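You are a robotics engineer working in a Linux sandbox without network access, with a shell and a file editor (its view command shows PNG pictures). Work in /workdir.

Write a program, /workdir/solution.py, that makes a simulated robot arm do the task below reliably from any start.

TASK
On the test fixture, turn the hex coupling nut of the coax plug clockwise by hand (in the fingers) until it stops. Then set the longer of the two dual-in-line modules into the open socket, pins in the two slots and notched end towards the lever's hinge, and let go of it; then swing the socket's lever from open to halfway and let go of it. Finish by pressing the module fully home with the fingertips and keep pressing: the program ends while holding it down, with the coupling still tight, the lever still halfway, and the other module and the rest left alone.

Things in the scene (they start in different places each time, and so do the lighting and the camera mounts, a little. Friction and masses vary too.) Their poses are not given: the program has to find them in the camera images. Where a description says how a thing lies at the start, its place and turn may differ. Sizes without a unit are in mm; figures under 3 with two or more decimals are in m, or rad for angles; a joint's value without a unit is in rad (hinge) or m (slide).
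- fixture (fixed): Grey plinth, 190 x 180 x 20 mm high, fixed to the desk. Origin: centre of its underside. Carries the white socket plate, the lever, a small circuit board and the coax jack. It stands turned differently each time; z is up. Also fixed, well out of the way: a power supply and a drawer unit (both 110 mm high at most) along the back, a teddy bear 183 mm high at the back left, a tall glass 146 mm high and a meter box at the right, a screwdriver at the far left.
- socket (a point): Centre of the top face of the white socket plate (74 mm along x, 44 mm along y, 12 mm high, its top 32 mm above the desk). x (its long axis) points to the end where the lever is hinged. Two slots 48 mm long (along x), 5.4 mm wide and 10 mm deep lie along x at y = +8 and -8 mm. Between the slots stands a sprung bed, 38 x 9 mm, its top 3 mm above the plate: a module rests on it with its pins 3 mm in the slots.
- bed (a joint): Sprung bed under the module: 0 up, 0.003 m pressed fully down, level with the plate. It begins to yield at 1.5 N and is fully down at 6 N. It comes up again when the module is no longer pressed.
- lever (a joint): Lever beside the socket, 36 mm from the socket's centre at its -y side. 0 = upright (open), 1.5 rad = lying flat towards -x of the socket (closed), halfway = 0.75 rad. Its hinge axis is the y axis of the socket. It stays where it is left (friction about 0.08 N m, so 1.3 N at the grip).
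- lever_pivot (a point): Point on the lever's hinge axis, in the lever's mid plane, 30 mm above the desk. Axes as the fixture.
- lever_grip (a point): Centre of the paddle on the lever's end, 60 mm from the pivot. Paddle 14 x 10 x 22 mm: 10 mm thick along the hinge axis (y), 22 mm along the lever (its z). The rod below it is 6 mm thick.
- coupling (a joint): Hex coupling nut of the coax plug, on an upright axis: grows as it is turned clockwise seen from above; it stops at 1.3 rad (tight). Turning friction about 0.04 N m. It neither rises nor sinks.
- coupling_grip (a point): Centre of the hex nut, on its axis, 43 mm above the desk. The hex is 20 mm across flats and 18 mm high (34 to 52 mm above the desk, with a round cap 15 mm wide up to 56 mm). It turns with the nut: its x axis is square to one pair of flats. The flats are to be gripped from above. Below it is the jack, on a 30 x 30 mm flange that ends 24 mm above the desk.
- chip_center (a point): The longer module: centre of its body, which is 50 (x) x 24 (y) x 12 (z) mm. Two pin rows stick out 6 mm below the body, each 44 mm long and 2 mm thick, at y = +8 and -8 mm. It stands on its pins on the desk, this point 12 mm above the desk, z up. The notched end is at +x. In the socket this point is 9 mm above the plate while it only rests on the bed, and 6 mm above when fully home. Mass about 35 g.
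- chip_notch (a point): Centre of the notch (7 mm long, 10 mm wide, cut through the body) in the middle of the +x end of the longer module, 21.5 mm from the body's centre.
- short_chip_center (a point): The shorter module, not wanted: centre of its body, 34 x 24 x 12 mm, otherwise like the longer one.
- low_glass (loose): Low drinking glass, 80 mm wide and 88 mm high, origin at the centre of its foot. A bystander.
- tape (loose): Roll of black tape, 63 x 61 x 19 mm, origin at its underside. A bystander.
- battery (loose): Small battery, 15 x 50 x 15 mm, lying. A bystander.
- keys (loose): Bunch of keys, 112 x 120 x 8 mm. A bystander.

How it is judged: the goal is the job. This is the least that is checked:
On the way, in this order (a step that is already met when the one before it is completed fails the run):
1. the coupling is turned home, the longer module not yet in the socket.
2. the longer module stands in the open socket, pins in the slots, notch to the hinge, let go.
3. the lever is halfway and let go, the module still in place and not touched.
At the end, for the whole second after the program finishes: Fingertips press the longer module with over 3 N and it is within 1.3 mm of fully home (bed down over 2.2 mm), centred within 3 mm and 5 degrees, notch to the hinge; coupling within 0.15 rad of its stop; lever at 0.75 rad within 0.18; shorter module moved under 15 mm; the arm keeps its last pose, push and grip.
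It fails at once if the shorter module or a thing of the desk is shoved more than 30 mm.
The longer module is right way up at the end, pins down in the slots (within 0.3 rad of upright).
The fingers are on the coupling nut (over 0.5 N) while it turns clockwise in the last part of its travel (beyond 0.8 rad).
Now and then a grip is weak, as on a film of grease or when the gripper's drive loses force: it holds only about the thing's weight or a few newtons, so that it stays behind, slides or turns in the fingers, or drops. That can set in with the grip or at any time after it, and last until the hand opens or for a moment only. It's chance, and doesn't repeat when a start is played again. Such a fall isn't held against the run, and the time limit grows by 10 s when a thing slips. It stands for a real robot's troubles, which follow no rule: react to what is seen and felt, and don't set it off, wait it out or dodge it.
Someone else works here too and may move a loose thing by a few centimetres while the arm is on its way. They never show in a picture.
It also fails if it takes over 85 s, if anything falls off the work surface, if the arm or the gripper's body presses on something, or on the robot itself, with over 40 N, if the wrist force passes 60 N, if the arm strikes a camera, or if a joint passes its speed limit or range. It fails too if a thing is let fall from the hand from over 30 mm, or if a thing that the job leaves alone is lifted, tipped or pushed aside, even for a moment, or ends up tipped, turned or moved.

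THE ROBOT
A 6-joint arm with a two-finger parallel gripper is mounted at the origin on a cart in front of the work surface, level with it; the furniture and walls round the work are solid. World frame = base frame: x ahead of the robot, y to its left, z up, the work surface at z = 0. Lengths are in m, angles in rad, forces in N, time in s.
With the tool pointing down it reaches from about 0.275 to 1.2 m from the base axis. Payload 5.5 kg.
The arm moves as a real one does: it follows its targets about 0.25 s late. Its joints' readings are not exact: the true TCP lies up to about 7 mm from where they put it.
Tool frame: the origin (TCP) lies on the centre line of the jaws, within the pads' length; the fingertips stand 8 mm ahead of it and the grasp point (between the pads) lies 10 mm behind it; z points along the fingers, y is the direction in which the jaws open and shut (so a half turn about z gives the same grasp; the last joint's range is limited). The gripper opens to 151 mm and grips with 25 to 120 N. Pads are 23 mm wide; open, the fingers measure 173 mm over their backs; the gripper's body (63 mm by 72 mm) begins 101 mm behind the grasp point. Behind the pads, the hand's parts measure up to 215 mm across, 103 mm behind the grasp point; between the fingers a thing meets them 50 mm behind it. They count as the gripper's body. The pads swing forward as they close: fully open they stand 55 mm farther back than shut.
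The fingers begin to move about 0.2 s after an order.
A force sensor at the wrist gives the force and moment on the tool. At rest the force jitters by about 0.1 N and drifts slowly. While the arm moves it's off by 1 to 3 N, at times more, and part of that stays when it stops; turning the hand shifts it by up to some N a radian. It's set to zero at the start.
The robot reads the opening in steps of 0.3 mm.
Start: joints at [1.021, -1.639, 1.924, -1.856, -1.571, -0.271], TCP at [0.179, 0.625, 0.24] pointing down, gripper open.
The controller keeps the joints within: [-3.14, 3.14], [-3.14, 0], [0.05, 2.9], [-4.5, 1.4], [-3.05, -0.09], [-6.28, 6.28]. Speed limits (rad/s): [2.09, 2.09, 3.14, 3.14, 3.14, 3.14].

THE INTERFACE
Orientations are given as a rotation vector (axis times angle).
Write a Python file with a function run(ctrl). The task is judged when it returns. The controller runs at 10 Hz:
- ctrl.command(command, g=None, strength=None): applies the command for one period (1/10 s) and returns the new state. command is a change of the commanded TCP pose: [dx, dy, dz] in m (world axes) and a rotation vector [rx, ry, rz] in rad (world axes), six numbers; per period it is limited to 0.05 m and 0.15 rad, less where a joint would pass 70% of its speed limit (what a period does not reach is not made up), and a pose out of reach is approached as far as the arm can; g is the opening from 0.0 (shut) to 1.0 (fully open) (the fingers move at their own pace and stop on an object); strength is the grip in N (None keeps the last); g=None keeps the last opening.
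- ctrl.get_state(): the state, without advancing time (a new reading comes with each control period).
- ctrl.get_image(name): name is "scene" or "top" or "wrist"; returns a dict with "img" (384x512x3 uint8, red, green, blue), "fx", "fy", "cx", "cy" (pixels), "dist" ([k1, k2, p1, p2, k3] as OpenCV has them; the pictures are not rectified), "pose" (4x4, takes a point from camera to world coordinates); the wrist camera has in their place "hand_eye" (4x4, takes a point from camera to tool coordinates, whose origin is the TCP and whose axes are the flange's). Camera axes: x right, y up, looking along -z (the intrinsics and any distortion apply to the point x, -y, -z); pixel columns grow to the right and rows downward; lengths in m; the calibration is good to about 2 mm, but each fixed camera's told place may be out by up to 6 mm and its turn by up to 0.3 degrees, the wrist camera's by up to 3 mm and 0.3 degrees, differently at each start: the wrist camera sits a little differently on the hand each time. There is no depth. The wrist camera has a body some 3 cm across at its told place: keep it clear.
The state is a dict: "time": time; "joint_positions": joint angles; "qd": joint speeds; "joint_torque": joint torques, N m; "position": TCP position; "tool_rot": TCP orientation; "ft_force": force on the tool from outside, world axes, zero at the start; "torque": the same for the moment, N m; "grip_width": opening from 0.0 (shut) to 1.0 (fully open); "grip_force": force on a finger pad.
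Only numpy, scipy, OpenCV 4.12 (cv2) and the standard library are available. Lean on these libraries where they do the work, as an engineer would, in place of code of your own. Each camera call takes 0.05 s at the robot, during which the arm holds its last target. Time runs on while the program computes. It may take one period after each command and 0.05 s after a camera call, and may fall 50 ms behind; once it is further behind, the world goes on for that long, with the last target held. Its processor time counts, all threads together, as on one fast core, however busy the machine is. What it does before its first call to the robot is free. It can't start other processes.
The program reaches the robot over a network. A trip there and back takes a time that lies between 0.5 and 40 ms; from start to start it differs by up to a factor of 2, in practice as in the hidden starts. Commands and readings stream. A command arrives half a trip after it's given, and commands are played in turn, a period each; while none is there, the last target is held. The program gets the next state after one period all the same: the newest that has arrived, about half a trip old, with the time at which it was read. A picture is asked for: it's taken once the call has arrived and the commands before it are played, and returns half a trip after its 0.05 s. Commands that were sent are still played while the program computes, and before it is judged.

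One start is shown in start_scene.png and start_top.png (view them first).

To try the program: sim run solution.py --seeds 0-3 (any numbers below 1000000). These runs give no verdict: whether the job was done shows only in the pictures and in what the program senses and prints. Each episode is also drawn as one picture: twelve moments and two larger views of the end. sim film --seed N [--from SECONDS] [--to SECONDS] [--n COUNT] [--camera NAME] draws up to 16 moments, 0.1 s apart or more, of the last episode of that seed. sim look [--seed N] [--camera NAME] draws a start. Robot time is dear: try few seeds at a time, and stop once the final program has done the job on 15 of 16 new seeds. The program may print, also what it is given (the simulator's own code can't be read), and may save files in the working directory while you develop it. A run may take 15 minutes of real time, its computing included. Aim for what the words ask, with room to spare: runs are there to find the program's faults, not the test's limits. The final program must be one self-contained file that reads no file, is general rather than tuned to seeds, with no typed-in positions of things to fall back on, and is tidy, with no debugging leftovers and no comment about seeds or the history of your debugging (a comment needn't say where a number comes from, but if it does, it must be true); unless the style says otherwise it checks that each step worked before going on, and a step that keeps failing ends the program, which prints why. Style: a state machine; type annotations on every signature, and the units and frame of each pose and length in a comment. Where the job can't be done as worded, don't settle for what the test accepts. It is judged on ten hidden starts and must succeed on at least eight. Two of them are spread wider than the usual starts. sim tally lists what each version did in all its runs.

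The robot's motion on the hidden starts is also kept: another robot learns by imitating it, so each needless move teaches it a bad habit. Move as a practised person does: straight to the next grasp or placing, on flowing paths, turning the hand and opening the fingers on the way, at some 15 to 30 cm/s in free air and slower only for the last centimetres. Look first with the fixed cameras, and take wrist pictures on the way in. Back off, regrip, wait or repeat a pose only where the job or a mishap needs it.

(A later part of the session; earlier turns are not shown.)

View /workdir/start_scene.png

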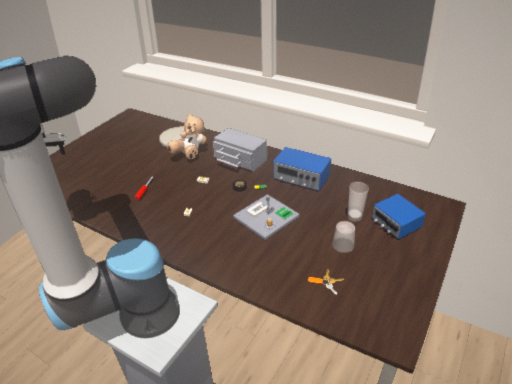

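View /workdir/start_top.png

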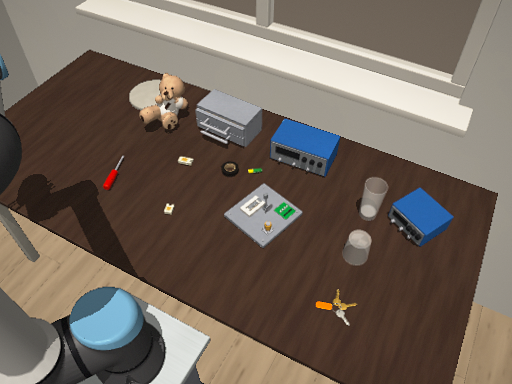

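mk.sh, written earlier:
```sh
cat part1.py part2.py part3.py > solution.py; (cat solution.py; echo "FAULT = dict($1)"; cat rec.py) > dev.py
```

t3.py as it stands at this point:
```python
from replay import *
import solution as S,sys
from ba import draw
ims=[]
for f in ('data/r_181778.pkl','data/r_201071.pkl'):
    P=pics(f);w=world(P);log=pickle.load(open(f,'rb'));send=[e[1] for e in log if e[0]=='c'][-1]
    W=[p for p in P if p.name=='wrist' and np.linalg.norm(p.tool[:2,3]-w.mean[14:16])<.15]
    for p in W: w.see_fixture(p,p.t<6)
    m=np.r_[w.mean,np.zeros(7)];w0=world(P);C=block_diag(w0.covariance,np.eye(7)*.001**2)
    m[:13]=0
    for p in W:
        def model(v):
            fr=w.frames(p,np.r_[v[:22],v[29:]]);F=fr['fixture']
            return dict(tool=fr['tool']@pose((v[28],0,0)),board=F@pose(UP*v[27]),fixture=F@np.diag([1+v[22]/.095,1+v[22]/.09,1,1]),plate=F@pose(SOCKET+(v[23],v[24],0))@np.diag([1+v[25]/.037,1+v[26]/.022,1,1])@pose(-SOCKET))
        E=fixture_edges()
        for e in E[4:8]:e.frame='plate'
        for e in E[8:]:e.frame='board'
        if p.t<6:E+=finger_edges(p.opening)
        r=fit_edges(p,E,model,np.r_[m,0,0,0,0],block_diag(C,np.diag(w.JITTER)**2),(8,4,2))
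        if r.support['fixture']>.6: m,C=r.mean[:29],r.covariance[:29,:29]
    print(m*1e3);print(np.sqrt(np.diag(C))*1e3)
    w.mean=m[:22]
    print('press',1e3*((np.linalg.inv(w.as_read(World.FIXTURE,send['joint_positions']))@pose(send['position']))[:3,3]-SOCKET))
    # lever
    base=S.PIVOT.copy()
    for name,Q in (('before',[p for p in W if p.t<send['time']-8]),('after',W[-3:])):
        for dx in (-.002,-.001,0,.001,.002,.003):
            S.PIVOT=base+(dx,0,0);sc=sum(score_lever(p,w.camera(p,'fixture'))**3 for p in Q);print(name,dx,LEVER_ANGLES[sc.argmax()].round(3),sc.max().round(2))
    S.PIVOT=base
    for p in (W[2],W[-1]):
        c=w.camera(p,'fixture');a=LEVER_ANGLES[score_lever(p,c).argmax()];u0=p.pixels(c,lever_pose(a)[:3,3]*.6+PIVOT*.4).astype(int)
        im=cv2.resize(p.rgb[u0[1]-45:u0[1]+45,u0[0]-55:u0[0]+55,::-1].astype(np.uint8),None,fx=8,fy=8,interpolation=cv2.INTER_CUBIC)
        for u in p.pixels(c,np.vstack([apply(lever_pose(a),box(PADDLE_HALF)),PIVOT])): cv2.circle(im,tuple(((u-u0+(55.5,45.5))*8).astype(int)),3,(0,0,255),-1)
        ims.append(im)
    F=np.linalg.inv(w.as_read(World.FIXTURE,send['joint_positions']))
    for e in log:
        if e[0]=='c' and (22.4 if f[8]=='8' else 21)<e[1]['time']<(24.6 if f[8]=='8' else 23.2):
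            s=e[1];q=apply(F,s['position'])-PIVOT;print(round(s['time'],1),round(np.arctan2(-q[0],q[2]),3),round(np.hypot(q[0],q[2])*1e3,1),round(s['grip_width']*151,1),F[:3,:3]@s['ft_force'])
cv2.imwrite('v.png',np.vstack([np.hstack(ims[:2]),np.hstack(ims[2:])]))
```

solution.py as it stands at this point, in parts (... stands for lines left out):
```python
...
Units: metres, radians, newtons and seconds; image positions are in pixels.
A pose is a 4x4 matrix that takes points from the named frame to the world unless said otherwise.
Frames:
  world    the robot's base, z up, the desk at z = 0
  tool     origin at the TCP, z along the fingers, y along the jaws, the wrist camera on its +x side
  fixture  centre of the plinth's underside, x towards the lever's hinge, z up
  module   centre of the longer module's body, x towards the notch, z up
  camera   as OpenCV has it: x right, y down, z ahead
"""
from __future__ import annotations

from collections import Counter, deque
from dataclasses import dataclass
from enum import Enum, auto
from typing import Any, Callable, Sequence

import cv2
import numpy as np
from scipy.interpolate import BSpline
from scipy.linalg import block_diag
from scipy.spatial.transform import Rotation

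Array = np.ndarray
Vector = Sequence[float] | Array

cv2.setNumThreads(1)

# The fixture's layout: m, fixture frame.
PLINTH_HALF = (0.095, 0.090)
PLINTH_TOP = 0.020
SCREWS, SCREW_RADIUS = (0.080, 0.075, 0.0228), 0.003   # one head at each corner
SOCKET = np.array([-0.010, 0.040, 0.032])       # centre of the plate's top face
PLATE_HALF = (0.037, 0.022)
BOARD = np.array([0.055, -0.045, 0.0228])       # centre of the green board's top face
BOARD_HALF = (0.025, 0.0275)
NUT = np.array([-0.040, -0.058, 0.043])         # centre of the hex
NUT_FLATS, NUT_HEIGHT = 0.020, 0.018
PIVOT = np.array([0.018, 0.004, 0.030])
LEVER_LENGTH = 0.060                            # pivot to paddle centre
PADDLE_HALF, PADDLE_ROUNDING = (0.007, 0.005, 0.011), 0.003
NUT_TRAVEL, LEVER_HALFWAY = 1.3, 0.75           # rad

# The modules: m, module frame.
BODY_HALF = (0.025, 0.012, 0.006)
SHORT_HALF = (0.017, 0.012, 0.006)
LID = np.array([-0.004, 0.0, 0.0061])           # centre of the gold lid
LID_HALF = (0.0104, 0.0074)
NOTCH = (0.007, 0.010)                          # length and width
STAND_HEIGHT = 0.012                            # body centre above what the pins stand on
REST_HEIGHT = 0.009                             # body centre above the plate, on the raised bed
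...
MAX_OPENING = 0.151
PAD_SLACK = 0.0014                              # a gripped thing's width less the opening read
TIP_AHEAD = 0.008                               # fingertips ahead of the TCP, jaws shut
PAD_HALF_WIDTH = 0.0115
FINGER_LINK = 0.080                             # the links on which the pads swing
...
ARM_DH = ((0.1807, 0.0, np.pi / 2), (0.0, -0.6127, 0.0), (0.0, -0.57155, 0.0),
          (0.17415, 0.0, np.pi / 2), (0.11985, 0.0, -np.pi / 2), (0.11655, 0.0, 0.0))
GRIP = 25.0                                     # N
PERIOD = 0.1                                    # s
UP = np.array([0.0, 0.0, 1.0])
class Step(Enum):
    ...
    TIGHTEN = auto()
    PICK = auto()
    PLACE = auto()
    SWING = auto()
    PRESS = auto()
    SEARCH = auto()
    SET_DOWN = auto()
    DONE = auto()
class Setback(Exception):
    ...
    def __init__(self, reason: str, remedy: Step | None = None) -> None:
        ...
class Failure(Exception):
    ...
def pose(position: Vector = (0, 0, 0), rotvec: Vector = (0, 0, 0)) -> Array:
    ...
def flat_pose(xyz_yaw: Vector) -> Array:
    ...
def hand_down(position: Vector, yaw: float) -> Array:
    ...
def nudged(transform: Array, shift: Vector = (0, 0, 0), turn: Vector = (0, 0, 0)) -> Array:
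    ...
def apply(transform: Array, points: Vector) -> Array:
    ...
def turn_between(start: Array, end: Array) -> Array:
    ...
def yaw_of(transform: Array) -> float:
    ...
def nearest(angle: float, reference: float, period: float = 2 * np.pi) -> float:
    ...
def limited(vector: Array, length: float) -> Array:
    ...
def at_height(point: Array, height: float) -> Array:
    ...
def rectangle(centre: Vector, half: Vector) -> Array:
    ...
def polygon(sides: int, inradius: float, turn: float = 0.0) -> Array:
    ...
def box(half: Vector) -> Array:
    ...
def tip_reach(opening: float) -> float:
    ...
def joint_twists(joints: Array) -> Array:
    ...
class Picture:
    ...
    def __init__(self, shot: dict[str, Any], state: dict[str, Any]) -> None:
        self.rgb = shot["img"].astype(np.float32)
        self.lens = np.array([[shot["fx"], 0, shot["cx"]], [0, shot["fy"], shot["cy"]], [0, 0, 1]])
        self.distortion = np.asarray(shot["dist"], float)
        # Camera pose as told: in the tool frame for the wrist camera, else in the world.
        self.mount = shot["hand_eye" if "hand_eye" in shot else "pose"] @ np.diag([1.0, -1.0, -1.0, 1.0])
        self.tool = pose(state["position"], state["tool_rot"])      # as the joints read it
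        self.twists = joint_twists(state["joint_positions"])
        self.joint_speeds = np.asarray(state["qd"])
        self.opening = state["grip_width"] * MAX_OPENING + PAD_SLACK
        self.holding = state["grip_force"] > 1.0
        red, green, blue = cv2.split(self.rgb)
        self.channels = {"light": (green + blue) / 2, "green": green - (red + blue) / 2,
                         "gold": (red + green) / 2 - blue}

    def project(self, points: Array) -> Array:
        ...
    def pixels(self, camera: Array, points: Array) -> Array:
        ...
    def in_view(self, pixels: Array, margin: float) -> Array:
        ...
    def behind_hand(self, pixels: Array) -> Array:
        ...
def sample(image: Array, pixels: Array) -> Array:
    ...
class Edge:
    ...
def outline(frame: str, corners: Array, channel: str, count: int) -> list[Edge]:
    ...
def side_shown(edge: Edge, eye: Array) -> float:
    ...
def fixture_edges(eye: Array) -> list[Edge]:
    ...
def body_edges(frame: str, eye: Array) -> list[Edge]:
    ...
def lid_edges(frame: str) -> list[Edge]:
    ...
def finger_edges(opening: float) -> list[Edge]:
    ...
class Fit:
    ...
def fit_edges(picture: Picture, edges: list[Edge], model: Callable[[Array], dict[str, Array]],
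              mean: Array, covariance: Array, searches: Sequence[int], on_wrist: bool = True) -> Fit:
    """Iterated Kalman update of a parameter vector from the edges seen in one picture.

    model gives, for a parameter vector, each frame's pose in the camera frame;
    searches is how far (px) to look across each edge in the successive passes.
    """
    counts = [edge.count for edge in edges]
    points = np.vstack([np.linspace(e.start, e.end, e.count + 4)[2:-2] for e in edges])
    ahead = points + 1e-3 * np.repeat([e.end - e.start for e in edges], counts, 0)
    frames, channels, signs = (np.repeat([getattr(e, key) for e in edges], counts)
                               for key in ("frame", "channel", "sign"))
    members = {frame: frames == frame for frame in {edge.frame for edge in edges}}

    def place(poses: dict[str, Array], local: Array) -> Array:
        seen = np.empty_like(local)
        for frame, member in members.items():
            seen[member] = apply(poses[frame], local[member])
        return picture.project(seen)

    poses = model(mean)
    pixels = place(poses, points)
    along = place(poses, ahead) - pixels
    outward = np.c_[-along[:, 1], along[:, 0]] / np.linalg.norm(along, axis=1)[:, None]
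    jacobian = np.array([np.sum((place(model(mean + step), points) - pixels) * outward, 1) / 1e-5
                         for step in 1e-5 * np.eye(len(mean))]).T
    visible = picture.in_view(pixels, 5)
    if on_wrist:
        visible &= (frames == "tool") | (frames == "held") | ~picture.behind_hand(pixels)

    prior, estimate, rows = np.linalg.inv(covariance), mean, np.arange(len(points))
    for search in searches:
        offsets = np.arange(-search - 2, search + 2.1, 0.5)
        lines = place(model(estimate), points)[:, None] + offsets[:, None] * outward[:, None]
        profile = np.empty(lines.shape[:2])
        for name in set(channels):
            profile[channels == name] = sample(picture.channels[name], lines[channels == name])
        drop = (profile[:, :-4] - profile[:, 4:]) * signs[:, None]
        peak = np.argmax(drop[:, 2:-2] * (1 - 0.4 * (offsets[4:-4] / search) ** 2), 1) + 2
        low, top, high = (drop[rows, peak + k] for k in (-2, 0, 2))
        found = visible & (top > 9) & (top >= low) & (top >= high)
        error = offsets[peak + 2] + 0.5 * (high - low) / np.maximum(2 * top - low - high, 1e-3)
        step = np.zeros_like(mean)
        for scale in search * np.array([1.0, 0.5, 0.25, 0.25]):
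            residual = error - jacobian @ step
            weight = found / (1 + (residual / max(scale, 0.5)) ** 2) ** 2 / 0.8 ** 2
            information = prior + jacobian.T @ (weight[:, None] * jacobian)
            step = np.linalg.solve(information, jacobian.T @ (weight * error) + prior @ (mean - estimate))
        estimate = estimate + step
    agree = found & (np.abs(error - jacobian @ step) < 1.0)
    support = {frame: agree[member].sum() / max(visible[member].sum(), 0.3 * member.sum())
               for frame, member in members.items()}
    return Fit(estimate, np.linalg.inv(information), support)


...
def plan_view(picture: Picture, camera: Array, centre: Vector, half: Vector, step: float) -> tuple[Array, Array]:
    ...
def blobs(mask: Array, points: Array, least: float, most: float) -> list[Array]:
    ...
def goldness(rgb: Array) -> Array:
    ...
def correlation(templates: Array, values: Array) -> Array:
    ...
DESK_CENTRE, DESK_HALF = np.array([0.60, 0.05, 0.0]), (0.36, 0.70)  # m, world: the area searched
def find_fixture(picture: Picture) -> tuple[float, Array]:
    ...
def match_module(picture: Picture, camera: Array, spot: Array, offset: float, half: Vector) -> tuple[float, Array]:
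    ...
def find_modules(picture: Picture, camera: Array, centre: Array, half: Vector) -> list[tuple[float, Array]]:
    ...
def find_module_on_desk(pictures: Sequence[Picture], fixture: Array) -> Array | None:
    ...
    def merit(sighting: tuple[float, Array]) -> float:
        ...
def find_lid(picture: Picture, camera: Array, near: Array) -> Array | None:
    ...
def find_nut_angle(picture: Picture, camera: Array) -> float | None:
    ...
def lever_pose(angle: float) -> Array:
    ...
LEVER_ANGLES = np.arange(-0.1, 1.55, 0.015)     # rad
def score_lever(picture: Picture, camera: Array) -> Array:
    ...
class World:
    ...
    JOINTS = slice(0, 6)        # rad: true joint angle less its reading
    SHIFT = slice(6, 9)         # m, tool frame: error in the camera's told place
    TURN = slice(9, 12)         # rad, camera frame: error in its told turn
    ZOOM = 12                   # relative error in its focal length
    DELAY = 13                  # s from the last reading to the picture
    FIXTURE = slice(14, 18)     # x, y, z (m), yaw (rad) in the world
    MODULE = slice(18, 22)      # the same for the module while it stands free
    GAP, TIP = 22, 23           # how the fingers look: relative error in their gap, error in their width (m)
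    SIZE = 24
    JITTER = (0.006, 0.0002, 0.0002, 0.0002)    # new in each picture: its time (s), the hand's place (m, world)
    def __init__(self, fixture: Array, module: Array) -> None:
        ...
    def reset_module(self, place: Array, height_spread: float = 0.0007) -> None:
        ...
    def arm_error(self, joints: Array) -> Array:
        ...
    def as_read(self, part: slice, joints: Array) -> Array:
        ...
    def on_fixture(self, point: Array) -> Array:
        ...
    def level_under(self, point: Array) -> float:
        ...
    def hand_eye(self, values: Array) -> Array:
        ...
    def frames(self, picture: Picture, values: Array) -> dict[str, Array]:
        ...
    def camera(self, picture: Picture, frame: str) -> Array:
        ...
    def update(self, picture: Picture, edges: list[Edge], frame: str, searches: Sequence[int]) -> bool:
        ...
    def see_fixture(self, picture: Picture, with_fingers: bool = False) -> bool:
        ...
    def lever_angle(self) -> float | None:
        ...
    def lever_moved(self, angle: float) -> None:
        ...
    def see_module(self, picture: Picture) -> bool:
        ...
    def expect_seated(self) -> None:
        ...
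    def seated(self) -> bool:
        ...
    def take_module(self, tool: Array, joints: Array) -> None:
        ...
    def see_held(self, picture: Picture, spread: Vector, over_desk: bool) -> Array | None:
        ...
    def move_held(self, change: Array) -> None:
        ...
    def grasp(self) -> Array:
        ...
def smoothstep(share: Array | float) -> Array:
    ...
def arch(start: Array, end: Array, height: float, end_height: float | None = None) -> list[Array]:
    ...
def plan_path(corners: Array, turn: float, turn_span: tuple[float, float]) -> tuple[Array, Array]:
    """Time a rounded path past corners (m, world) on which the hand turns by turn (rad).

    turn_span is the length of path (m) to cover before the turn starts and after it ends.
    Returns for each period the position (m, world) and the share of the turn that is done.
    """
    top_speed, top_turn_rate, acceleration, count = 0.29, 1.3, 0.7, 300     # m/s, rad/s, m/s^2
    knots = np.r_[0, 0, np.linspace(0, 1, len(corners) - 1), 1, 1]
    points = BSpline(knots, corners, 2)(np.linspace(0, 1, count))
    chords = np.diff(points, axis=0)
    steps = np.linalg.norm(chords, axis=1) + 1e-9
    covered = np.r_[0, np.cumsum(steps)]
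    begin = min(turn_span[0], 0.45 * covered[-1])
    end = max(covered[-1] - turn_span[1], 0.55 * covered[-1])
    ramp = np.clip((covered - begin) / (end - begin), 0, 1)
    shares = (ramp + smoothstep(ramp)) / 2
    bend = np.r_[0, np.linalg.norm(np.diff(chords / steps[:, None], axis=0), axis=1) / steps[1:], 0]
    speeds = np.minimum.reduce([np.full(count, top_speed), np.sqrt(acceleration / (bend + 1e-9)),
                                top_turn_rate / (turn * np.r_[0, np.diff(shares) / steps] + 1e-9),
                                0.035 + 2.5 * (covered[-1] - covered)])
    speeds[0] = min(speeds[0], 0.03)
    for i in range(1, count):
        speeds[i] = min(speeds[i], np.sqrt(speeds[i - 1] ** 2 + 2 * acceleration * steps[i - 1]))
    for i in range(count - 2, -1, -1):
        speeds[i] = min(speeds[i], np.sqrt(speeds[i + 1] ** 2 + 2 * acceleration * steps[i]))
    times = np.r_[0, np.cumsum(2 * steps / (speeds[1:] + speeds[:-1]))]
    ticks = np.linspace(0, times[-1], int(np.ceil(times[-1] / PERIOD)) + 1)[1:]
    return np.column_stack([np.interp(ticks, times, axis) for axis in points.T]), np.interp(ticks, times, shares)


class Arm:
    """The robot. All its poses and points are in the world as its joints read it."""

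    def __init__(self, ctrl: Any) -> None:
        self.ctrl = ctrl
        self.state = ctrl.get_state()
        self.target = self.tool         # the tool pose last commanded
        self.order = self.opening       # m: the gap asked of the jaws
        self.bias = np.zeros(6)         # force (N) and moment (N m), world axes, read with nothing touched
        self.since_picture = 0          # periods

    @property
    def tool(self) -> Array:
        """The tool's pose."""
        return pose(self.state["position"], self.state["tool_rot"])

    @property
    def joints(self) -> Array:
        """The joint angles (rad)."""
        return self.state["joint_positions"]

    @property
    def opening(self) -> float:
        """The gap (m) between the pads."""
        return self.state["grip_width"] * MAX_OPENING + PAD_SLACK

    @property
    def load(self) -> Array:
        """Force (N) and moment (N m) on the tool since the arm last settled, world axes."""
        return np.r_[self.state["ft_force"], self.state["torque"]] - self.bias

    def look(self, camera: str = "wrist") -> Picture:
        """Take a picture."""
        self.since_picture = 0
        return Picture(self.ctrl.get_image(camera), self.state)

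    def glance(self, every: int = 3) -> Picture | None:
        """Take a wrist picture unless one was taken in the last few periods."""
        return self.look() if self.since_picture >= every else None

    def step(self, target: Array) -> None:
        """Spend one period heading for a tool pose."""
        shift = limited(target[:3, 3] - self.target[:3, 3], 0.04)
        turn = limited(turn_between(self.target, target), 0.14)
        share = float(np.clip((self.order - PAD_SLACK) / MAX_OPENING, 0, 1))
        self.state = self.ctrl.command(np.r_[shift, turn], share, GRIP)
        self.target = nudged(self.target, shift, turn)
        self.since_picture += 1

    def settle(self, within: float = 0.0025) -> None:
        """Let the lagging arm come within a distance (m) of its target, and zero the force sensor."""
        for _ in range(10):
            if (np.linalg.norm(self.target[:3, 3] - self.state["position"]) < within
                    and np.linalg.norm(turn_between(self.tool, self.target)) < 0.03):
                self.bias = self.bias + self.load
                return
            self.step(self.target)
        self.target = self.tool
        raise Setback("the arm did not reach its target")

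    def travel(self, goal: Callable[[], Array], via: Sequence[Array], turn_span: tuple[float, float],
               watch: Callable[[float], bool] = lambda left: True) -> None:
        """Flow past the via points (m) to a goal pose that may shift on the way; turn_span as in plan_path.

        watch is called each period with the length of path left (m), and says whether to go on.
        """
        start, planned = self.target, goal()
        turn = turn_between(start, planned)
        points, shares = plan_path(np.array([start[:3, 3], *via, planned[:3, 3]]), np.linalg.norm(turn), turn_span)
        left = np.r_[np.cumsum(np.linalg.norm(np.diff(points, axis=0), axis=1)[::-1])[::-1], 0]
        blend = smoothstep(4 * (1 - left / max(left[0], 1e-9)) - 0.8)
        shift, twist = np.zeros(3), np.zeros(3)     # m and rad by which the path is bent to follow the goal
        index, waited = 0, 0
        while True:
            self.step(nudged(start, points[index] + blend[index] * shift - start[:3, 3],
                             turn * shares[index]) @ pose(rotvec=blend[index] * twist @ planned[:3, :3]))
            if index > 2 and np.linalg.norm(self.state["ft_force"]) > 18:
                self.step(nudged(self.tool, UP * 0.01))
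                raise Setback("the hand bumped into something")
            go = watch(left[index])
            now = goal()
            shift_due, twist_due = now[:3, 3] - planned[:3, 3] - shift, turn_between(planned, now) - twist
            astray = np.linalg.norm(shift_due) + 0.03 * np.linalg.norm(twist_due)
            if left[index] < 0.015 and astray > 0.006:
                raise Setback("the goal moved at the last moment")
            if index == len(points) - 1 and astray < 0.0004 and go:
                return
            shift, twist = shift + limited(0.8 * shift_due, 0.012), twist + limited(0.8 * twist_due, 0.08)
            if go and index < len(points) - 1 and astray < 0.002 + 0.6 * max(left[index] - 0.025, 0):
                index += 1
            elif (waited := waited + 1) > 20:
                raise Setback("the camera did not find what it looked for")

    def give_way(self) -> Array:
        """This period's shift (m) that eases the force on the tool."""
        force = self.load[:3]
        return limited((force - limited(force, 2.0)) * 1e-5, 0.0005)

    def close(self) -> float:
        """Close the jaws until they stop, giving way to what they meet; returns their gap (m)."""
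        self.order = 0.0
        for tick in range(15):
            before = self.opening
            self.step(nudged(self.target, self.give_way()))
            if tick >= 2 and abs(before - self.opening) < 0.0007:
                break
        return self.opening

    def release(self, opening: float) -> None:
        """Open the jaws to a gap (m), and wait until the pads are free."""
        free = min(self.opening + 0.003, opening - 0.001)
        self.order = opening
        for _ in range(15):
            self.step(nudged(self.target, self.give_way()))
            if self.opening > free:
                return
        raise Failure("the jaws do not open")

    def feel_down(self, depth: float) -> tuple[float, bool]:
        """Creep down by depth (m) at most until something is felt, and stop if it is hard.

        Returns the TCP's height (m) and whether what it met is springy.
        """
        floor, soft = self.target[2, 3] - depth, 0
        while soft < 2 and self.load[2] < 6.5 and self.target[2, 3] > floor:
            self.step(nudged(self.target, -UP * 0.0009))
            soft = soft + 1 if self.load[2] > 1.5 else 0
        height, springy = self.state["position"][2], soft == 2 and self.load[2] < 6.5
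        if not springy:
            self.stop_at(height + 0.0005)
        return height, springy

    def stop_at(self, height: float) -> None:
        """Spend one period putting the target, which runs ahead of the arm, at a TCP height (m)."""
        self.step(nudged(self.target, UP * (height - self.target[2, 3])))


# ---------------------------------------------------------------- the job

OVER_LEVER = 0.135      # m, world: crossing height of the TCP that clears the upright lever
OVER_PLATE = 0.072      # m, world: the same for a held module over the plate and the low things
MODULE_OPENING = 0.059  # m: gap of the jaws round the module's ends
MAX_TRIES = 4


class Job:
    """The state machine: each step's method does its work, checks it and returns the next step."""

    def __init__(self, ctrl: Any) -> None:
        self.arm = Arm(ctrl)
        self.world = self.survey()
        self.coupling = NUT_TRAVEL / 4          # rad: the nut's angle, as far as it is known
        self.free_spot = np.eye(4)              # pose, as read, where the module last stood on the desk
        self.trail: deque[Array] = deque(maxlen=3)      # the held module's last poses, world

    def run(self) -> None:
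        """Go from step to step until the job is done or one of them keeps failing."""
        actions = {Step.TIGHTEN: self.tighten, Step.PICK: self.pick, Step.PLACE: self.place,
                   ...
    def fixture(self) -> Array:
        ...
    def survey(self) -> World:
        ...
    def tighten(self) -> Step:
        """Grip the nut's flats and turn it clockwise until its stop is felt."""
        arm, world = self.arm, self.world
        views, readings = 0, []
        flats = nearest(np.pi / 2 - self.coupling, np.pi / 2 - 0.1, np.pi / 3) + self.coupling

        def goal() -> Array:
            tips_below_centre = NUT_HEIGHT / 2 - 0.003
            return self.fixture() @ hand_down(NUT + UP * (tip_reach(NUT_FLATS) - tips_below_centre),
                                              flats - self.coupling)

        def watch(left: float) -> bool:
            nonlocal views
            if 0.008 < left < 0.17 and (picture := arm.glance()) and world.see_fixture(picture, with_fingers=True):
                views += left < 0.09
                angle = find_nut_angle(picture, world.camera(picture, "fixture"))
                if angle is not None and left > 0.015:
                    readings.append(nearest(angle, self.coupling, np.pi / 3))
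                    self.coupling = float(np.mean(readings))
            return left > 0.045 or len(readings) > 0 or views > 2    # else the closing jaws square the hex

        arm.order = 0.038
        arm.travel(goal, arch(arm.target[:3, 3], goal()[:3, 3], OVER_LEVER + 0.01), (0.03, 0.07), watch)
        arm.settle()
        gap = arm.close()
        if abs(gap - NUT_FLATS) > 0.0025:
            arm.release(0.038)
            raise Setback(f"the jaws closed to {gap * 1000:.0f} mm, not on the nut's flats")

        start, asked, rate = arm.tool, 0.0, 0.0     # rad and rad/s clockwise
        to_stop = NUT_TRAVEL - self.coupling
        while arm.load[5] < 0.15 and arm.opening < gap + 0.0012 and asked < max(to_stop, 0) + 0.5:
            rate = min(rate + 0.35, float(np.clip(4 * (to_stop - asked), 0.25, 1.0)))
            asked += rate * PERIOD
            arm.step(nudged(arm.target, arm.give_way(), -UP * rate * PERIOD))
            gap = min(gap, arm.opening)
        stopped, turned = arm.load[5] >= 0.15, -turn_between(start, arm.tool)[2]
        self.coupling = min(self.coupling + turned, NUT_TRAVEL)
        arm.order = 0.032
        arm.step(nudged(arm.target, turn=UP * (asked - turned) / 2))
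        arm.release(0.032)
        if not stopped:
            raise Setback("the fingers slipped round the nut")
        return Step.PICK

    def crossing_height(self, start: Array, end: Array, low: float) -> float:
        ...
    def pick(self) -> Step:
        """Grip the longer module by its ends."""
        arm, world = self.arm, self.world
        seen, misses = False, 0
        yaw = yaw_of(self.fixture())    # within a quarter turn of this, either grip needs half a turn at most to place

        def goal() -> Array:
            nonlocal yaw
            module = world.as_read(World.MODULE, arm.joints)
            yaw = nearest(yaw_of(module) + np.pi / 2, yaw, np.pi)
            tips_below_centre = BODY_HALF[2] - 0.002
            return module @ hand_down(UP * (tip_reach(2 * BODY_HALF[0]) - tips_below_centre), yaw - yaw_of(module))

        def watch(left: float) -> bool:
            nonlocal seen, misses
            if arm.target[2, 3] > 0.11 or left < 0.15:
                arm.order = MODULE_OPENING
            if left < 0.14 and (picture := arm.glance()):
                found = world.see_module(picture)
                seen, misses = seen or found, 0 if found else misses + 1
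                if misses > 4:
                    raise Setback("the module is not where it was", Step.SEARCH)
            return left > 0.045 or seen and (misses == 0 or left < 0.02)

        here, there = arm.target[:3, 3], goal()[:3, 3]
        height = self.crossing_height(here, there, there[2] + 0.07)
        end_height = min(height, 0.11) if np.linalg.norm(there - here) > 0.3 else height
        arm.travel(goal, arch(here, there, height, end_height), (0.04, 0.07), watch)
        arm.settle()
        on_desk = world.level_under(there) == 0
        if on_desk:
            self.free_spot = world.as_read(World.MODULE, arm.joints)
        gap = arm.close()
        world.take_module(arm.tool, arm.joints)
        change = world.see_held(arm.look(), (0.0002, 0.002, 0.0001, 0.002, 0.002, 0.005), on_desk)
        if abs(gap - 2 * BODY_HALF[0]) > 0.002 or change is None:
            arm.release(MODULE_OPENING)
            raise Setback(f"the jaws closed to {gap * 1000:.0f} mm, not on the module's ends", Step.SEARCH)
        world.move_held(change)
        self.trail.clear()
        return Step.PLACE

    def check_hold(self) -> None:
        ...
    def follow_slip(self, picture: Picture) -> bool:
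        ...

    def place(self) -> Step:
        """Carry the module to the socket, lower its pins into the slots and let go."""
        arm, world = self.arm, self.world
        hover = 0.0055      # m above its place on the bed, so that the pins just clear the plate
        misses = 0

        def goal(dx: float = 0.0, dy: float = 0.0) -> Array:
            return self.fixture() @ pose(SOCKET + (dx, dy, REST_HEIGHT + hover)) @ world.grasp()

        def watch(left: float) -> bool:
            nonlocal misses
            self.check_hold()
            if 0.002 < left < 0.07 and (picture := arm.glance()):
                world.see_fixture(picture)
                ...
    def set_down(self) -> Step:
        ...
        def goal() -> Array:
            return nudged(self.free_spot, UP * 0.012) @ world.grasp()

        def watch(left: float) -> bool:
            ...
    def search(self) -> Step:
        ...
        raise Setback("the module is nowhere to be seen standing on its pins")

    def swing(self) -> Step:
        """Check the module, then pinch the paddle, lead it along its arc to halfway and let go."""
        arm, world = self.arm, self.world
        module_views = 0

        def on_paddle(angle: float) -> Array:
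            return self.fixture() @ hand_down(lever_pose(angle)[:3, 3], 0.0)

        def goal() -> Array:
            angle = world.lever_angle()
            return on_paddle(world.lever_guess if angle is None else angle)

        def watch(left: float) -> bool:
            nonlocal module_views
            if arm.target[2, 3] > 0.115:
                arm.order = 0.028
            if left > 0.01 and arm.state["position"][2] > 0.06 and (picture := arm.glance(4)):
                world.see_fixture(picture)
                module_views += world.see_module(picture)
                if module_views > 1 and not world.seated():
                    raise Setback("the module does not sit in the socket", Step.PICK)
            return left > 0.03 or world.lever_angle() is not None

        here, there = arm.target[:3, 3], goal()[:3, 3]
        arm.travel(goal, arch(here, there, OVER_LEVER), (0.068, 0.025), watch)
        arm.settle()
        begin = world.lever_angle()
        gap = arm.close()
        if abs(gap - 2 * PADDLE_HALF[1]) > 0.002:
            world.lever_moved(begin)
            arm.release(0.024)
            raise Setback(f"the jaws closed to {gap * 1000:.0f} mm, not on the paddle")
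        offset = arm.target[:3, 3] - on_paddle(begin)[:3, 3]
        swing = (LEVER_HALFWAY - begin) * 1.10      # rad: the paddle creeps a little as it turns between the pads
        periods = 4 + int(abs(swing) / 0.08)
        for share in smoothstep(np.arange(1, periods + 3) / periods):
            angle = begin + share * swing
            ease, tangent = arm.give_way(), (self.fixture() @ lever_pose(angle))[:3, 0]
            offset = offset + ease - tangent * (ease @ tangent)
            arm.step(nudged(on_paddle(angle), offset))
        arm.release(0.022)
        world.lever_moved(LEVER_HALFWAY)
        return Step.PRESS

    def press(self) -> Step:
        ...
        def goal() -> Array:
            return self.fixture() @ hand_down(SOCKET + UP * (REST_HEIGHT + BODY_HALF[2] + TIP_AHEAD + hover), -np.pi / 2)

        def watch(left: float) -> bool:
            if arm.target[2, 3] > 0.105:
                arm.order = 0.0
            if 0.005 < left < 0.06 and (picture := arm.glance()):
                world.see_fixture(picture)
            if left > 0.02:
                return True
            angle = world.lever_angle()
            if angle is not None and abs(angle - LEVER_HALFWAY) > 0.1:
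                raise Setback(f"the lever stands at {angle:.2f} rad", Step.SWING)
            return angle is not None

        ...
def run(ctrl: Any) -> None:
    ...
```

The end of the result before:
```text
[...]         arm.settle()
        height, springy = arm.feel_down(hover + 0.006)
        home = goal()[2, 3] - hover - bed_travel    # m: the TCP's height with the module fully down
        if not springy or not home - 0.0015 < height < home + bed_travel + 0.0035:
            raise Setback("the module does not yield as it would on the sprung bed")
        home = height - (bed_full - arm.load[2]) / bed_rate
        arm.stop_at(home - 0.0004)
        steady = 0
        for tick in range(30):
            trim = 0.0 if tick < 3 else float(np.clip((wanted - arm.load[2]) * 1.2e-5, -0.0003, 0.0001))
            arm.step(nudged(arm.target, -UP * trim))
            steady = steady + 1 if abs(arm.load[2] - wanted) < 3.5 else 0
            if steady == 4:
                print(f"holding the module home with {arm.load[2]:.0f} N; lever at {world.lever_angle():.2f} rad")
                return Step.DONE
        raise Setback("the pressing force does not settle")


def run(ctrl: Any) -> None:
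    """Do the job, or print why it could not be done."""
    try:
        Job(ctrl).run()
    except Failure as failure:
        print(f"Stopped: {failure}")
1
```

```bash
cd /workdir; python3 - <<'E'
def sub(f,pairs):
    s=open(f).read()
    for a,b in pairs:
        assert a in s,a
        s=s.replace(a,b)
    open(f,'w').write(s)
sub('part1.py',[
("searches: Sequence[int], on_wrist: bool = True) -> Fit:","searches: Sequence[int]) -> Fit:"),
('''    visible = picture.in_view(pixels, 5)
    if on_wrist:
        visible &= (frames == "tool") | (frames == "held") | ~picture.behind_hand(pixels)
''','''    visible = picture.in_view(pixels, 5) & (np.isin(frames, ("tool", "held")) | ~picture.behind_hand(pixels))
'''),
("edges seen in one picture.","edges seen in one wrist picture."),
("# The fixture's layout: m, fixture frame.","# The fixture's layout: m, fixture frame. Where the parts sit on the plinth was measured in wrist pictures."),
("      # as the joints read it\n","      # the tool's pose as the joints read it\n"),
('np.asarray(state["qd"])\n','np.asarray(state["qd"])                 # rad/s\n'),
('MAX_OPENING + PAD_SLACK\n','MAX_OPENING + PAD_SLACK    # m\n'),
("0.004, 0.030])\n","0.004, 0.030])         # on the hinge axis, in the lever's mid plane\n"),
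("    def place(poses: dict[str, Array], local: Array) -> Array:\n",'    def place(poses: dict[str, Array], local: Array) -> Array:\n        """Pixels of the edge points, each given in m in its own frame."""\n'),
("  camera   as OpenCV has it: x right, y down, z ahead\n","  camera   as OpenCV has it: x right, y down, z ahead\nA pose \"as read\" is in the world as the arm's inexact joint readings put it, and can be commanded as it is.\n"),
])
sub('part3.py',[
("        self.since_picture = 0          # periods\n","        self.since_picture = 0          # periods\n        self.mid_yaw = 0.0              # rad, world: the hand never turns through the heading opposite to this\n"),
('''        turn = turn_between(start, planned)
''','''        turn = turn_between(start, planned)
        if abs(nearest(yaw_of(start) - self.mid_yaw, 0.0) + turn[2]) > np.pi and abs(turn[2]) > 2:
            turn *= 1 - 2 * np.pi / np.linalg.norm(turn)    # the other way round spares the last joint's range
'''),
("        self.world = self.survey()\n","        self.world = self.survey()\n        self.arm.mid_yaw = yaw_of(self.fixture())\n"),
("            return self.fixture() @ hand_down(SOCKET + UP * (REST_HEIGHT + BODY_HALF[2] + TIP_AHEAD + hover), -np.pi / 2)",
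 '''            """Tool pose as read, just above the module, the camera on the lever's side."""
            module_top = SOCKET + UP * (REST_HEIGHT + BODY_HALF[2])     # m, fixture frame
            return self.fixture() @ hand_down(module_top + UP * (TIP_AHEAD + hover), -np.pi / 2)'''),
("            tips_below_centre = NUT_HEIGHT / 2 - 0.003\n",'            """Tool pose as read with the pads beside two flats."""\n            tips_below_centre = NUT_HEIGHT / 2 - 0.003      # m\n'),
("        flats = nearest(","        # rad, fixture frame: the hand's yaw on the chosen pair of flats, were the nut at 0\n        flats = nearest("),
("            nonlocal yaw\n",'            """Tool pose as read with the pads beside the module\'s ends."""\n            nonlocal yaw\n'),
("BODY_HALF[2] - 0.002\n","BODY_HALF[2] - 0.002        # m\n"),
("        yaw = yaw_of(self.fixture())    # within a quarter turn of this, either grip needs half a turn at most to place\n","        yaw = arm.mid_yaw       # rad, world: from within a quarter turn of this, placing takes half a turn at most\n"),
("dy: float = 0.0) -> Array:\n",'dy: float = 0.0) -> Array:\n            """Tool pose as read that holds the module over the slots, offset by dx, dy (m, fixture frame)."""\n'),
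("            return nudged(self.free_spot",'            """Tool pose as read that holds the module just above the desk."""\n            return nudged(self.free_spot'),
("        def on_paddle(angle: float) -> Array:\n",'        def on_paddle(angle: float) -> Array:\n            """Tool pose as read with the TCP at the paddle\'s centre, for a lever angle (rad)."""\n'),
("            angle = world.lever_angle()\n            return on_paddle",'            """Tool pose as read at the paddle where it now stands."""\n            angle = world.lever_angle()\n            return on_paddle'),
("        offset = arm.target[:3, 3] - on_paddle(begin)[:3, 3]\n","        offset = arm.target[:3, 3] - on_paddle(begin)[:3, 3]    # m, world: how far the hand has given way\n"),
('''returns the next step."""

    def __init__''','''returns the next step.

    In the steps, here and there are TCP positions as read (m), gaps and heights are in m,
    and each watch is given the length of path left (m) as Arm.travel describes.
    """

    def __init__'''),
])
E
sh mk.sh; awk 'length>120' solution.py; python3 -c "import solution"; sim run solution.py --seeds 1000-1007
```

```text
seed 1000: ran (27.02 s, 0.08 s of it while the program computed)
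  peaks (forces smoothed over 0.04 s; joint_speed as a share of its limit): {'wrist_N': 18.25, 'joint_speed': 0.42}; upsets: ['chip was moved 30 mm at 9.3 s']
  printed:
      0.0 s  TIGHTEN
      7.6 s  PICK
     11.9 s  PLACE
     16.5 s  SWING
     21.3 s  PRESS
    holding the module home with 12 N; lever at 0.74 rad
seed 1001: ran (28.18 s, 0.19 s of it while the program computed)
  peaks (forces smoothed over 0.04 s; joint_speed as a share of its limit): {'wrist_N': 12.4, 'joint_speed': 0.41}; upsets: ['chip was moved 31 mm at 10.4 s']
  printed:
      0.0 s  TIGHTEN
      8.3 s  PICK
     12.7 s  PLACE
     17.2 s  SWING
     22.1 s  PRESS
    holding the module home with 11 N; lever at 0.76 rad
seed 1002: ran (26.52 s, 0.13 s of it while the program computed)
  peaks (forces smoothed over 0.04 s; joint_speed as a share of its limit): {'wrist_N': 14.17, 'joint_speed': 0.42}
  printed:
      0.0 s  TIGHTEN
      7.5 s  PICK
     11.6 s  PLACE
     15.7 s  SWING
     20.8 s  PRESS
    holding the module home with 11 N; lever at 0.77 rad
seed 1003: ran (63.18 s, 0.07 s of it while the program computed)
  peaks (forces smoothed over 0.04 s; joint_speed as a share of its limit): {'wrist_N': 37.8, 'joint_speed': 0.42}; upsets: ['chip was moved 34 mm at 9.8 s']
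  printed:
      0.0 s  TIGHTEN
      7.8 s  PICK
     12.4 s  PLACE
    the pins missed the slots, 5.6 mm high
    the pins missed the slots, 3.1 mm high
    the pins missed the slots, 3.3 mm high
    the pins missed the slots, 3.4 mm high
    the pins missed the slots, 3.5 mm high
     20.5 s  setback: the pins do not go into the slots
     20.5 s  SET_DOWN
     26.2 s  PICK
     28.7 s  PLACE
    the pins missed the slots, 5.7 mm high
    the pins missed the slots, 3.5 mm high
    the pins missed the slots, 3.5 mm high
    the pins missed the slots, 3.5 mm high
    the pins missed the slots, 3.6 mm high
     36.9 s  setback: the pins do not go into the slots
     36.9 s  SET_DOWN
     42.5 s  PICK
     45.0 s  PLACE
    the pins missed the slots, 5.7 mm high
    the pins missed the slots, 3.3 mm high
    the pins missed the slots, 3.5 mm high
    the pins missed the slots, 3.5 mm high
    the pins missed the slots, 3.6 mm high
     53.3 s  setback: the pins do not go into the slots
     53.3 s  SET_DOWN
     58.9 s  PICK
     61.4 s  PLACE
     61.9 s  setback: the module slipped out of the fingers
    Stopped: PLACE went wrong 4 times, last because the module slipped out of the fingers
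seed 1004: ran (27.98 s, 0.15 s of it while the program computed)
  peaks (forces smoothed over 0.04 s; joint_speed as a share of its limit): {'wrist_N': 17.11, 'joint_speed': 0.53}; upsets: ['chip was moved 32 mm at 1.6 s']
  printed:
      0.0 s  TIGHTEN
      7.9 s  PICK
     12.2 s  PLACE
     17.3 s  SWING
     22.2 s  PRESS
    holding the module home with 11 N; lever at 0.74 rad
seed 1005: ran (25.51 s, 0.15 s of it while the program computed)
  peaks (forces smoothed over 0.04 s; joint_speed as a share of its limit): {'wrist_N': 14.06, 'joint_speed': 0.5}
  printed:
      0.0 s  TIGHTEN
      7.3 s  PICK
     11.0 s  PLACE
     15.1 s  SWING
     20.2 s  PRESS
    holding the module home with 14 N; lever at 0.76 rad
seed 1006: ran (26.38 s, 0.15 s of it while the program computed)
  peaks (forces smoothed over 0.04 s; joint_speed as a share of its limit): {'wrist_N': 17.87, 'joint_speed': 0.45}; upsets: ['chip was moved 27 mm at 9.4 s']
  printed:
      0.0 s  TIGHTEN
      7.6 s  PICK
     11.7 s  PLACE
     15.8 s  SWING
     20.7 s  PRESS
    holding the module home with 11 N; lever at 0.74 rad
seed 1007: ran (26.89 s, 0.15 s of it while the program computed)
  peaks (forces smoothed over 0.04 s; joint_speed as a share of its limit): {'wrist_N': 15.55, 'joint_speed': 0.42}; upsets: ['chip was moved 19 mm at 1.7 s']
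  printed:
      0.0 s  TIGHTEN
      7.7 s  PICK
     11.9 s  PLACE
     16.7 s  SWING
     21.7 s  PRESS
    holding the module home with 13 N; lever at 0.74 rad
seed 1000 drawn, picture: /workdir/pics/film_25_1000.png
seed 1001 drawn, picture: /workdir/pics/film_25_1001.png
seed 1002 drawn, picture: /workdir/pics/film_25_1002.png
seed 1003 drawn, picture: /workdir/pics/film_25_1003.png
seed 1004 drawn, picture: /workdir/pics/film_25_1004.png
seed 1005 drawn, picture: /workdir/pics/film_25_1005.png
seed 1006 drawn, picture: /workdir/pics/film_25_1006.png
seed 1007 drawn, picture: /workdir/pics/film_25_1007.png
8 run
```

```bash
cd /workdir; sim film --seed 1003 --from 11 --to 18 --n 8 --camera wrist; sed 's/^MAX_TRIES = 4/MAX_TRIES = 1/' dev.py > dev1.py; sim run dev1.py --seeds 1003
```

```text
picture: /workdir/pics/part_0_1003.png
seed 1003: ran (22.77 s, 0.12 s of it while the program computed)
  peaks (forces smoothed over 0.04 s; joint_speed as a share of its limit): {'wrist_N': 37.74, 'joint_speed': 0.42}; upsets: ['chip was moved 34 mm at 9.9 s']
  printed:
      0.0 s  TIGHTEN
        close (20.1, array([1.5, 5.8, 8.7]))
        tighten (array([-2.4753, -0.4532, -0.2044]), array([ 0.0099,  0.4703, -0.1998,  0.0001,  0.1105]), 0.01999999999999999, np.float64(1.2867935281124132))
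      7.8 s  PICK
        see_module False
        close (50.3, array([-1.8, -0.9,  6.7]))
        see_held [ 0.  -0.3 -0.  -0.   0.  -0.3]
        pick (array([0.5378, 0.3548, 0.0123, 2.5677]), array([-0. ,  0.1,  0.4]))
     12.5 s  PLACE
        see_held [-0.1 -0.  -0.4 -3.4 -0.  -0.2]
        see_held [ -0.    0.    0.  -12.1  -0.   -0.4]
        see_held [ -0.1   0.    0.1 -12.   -0.   -0.6]
        feel_down (49.0, True, 2.4)
    the pins missed the slots, 5.6 mm high
        see_held [-0.1  0.   0.2 -6.1 -0.  -0. ]
        feel_down (46.8, True, 2.7)
    the pins missed the slots, 3.5 mm high
        see_held [ -0.1   0.    0.2 -12.8  -0.   -0.5]
        feel_down (46.7, True, 3.0)
    the pins missed the slots, 3.4 mm high
        see_held [ -0.1   0.    0.4 -15.   -0.   -0.5]
        feel_down (46.7, True, 2.9)
    the pins missed the slots, 3.4 mm high
        see_held [ -0.1   0.    0.4 -11.7  -0.   -0.3]
        feel_down (46.9, True, 2.7)
    the pins missed the slots, 3.5 mm high
     20.4 s  setback: the pins do not go into the slots
    Stopped: PLACE went wrong 1 times, last because the pins do not go into the slots
    hold [21.2, 28.9, 32.9, 33.6, 34.5, 35.5, 36.0, 36.2, 36.2, 36.4, 36.4]
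    data/r_209383.pkl
seed 1003 drawn, picture: /workdir/pics/film_26_1003.png
1 run
```

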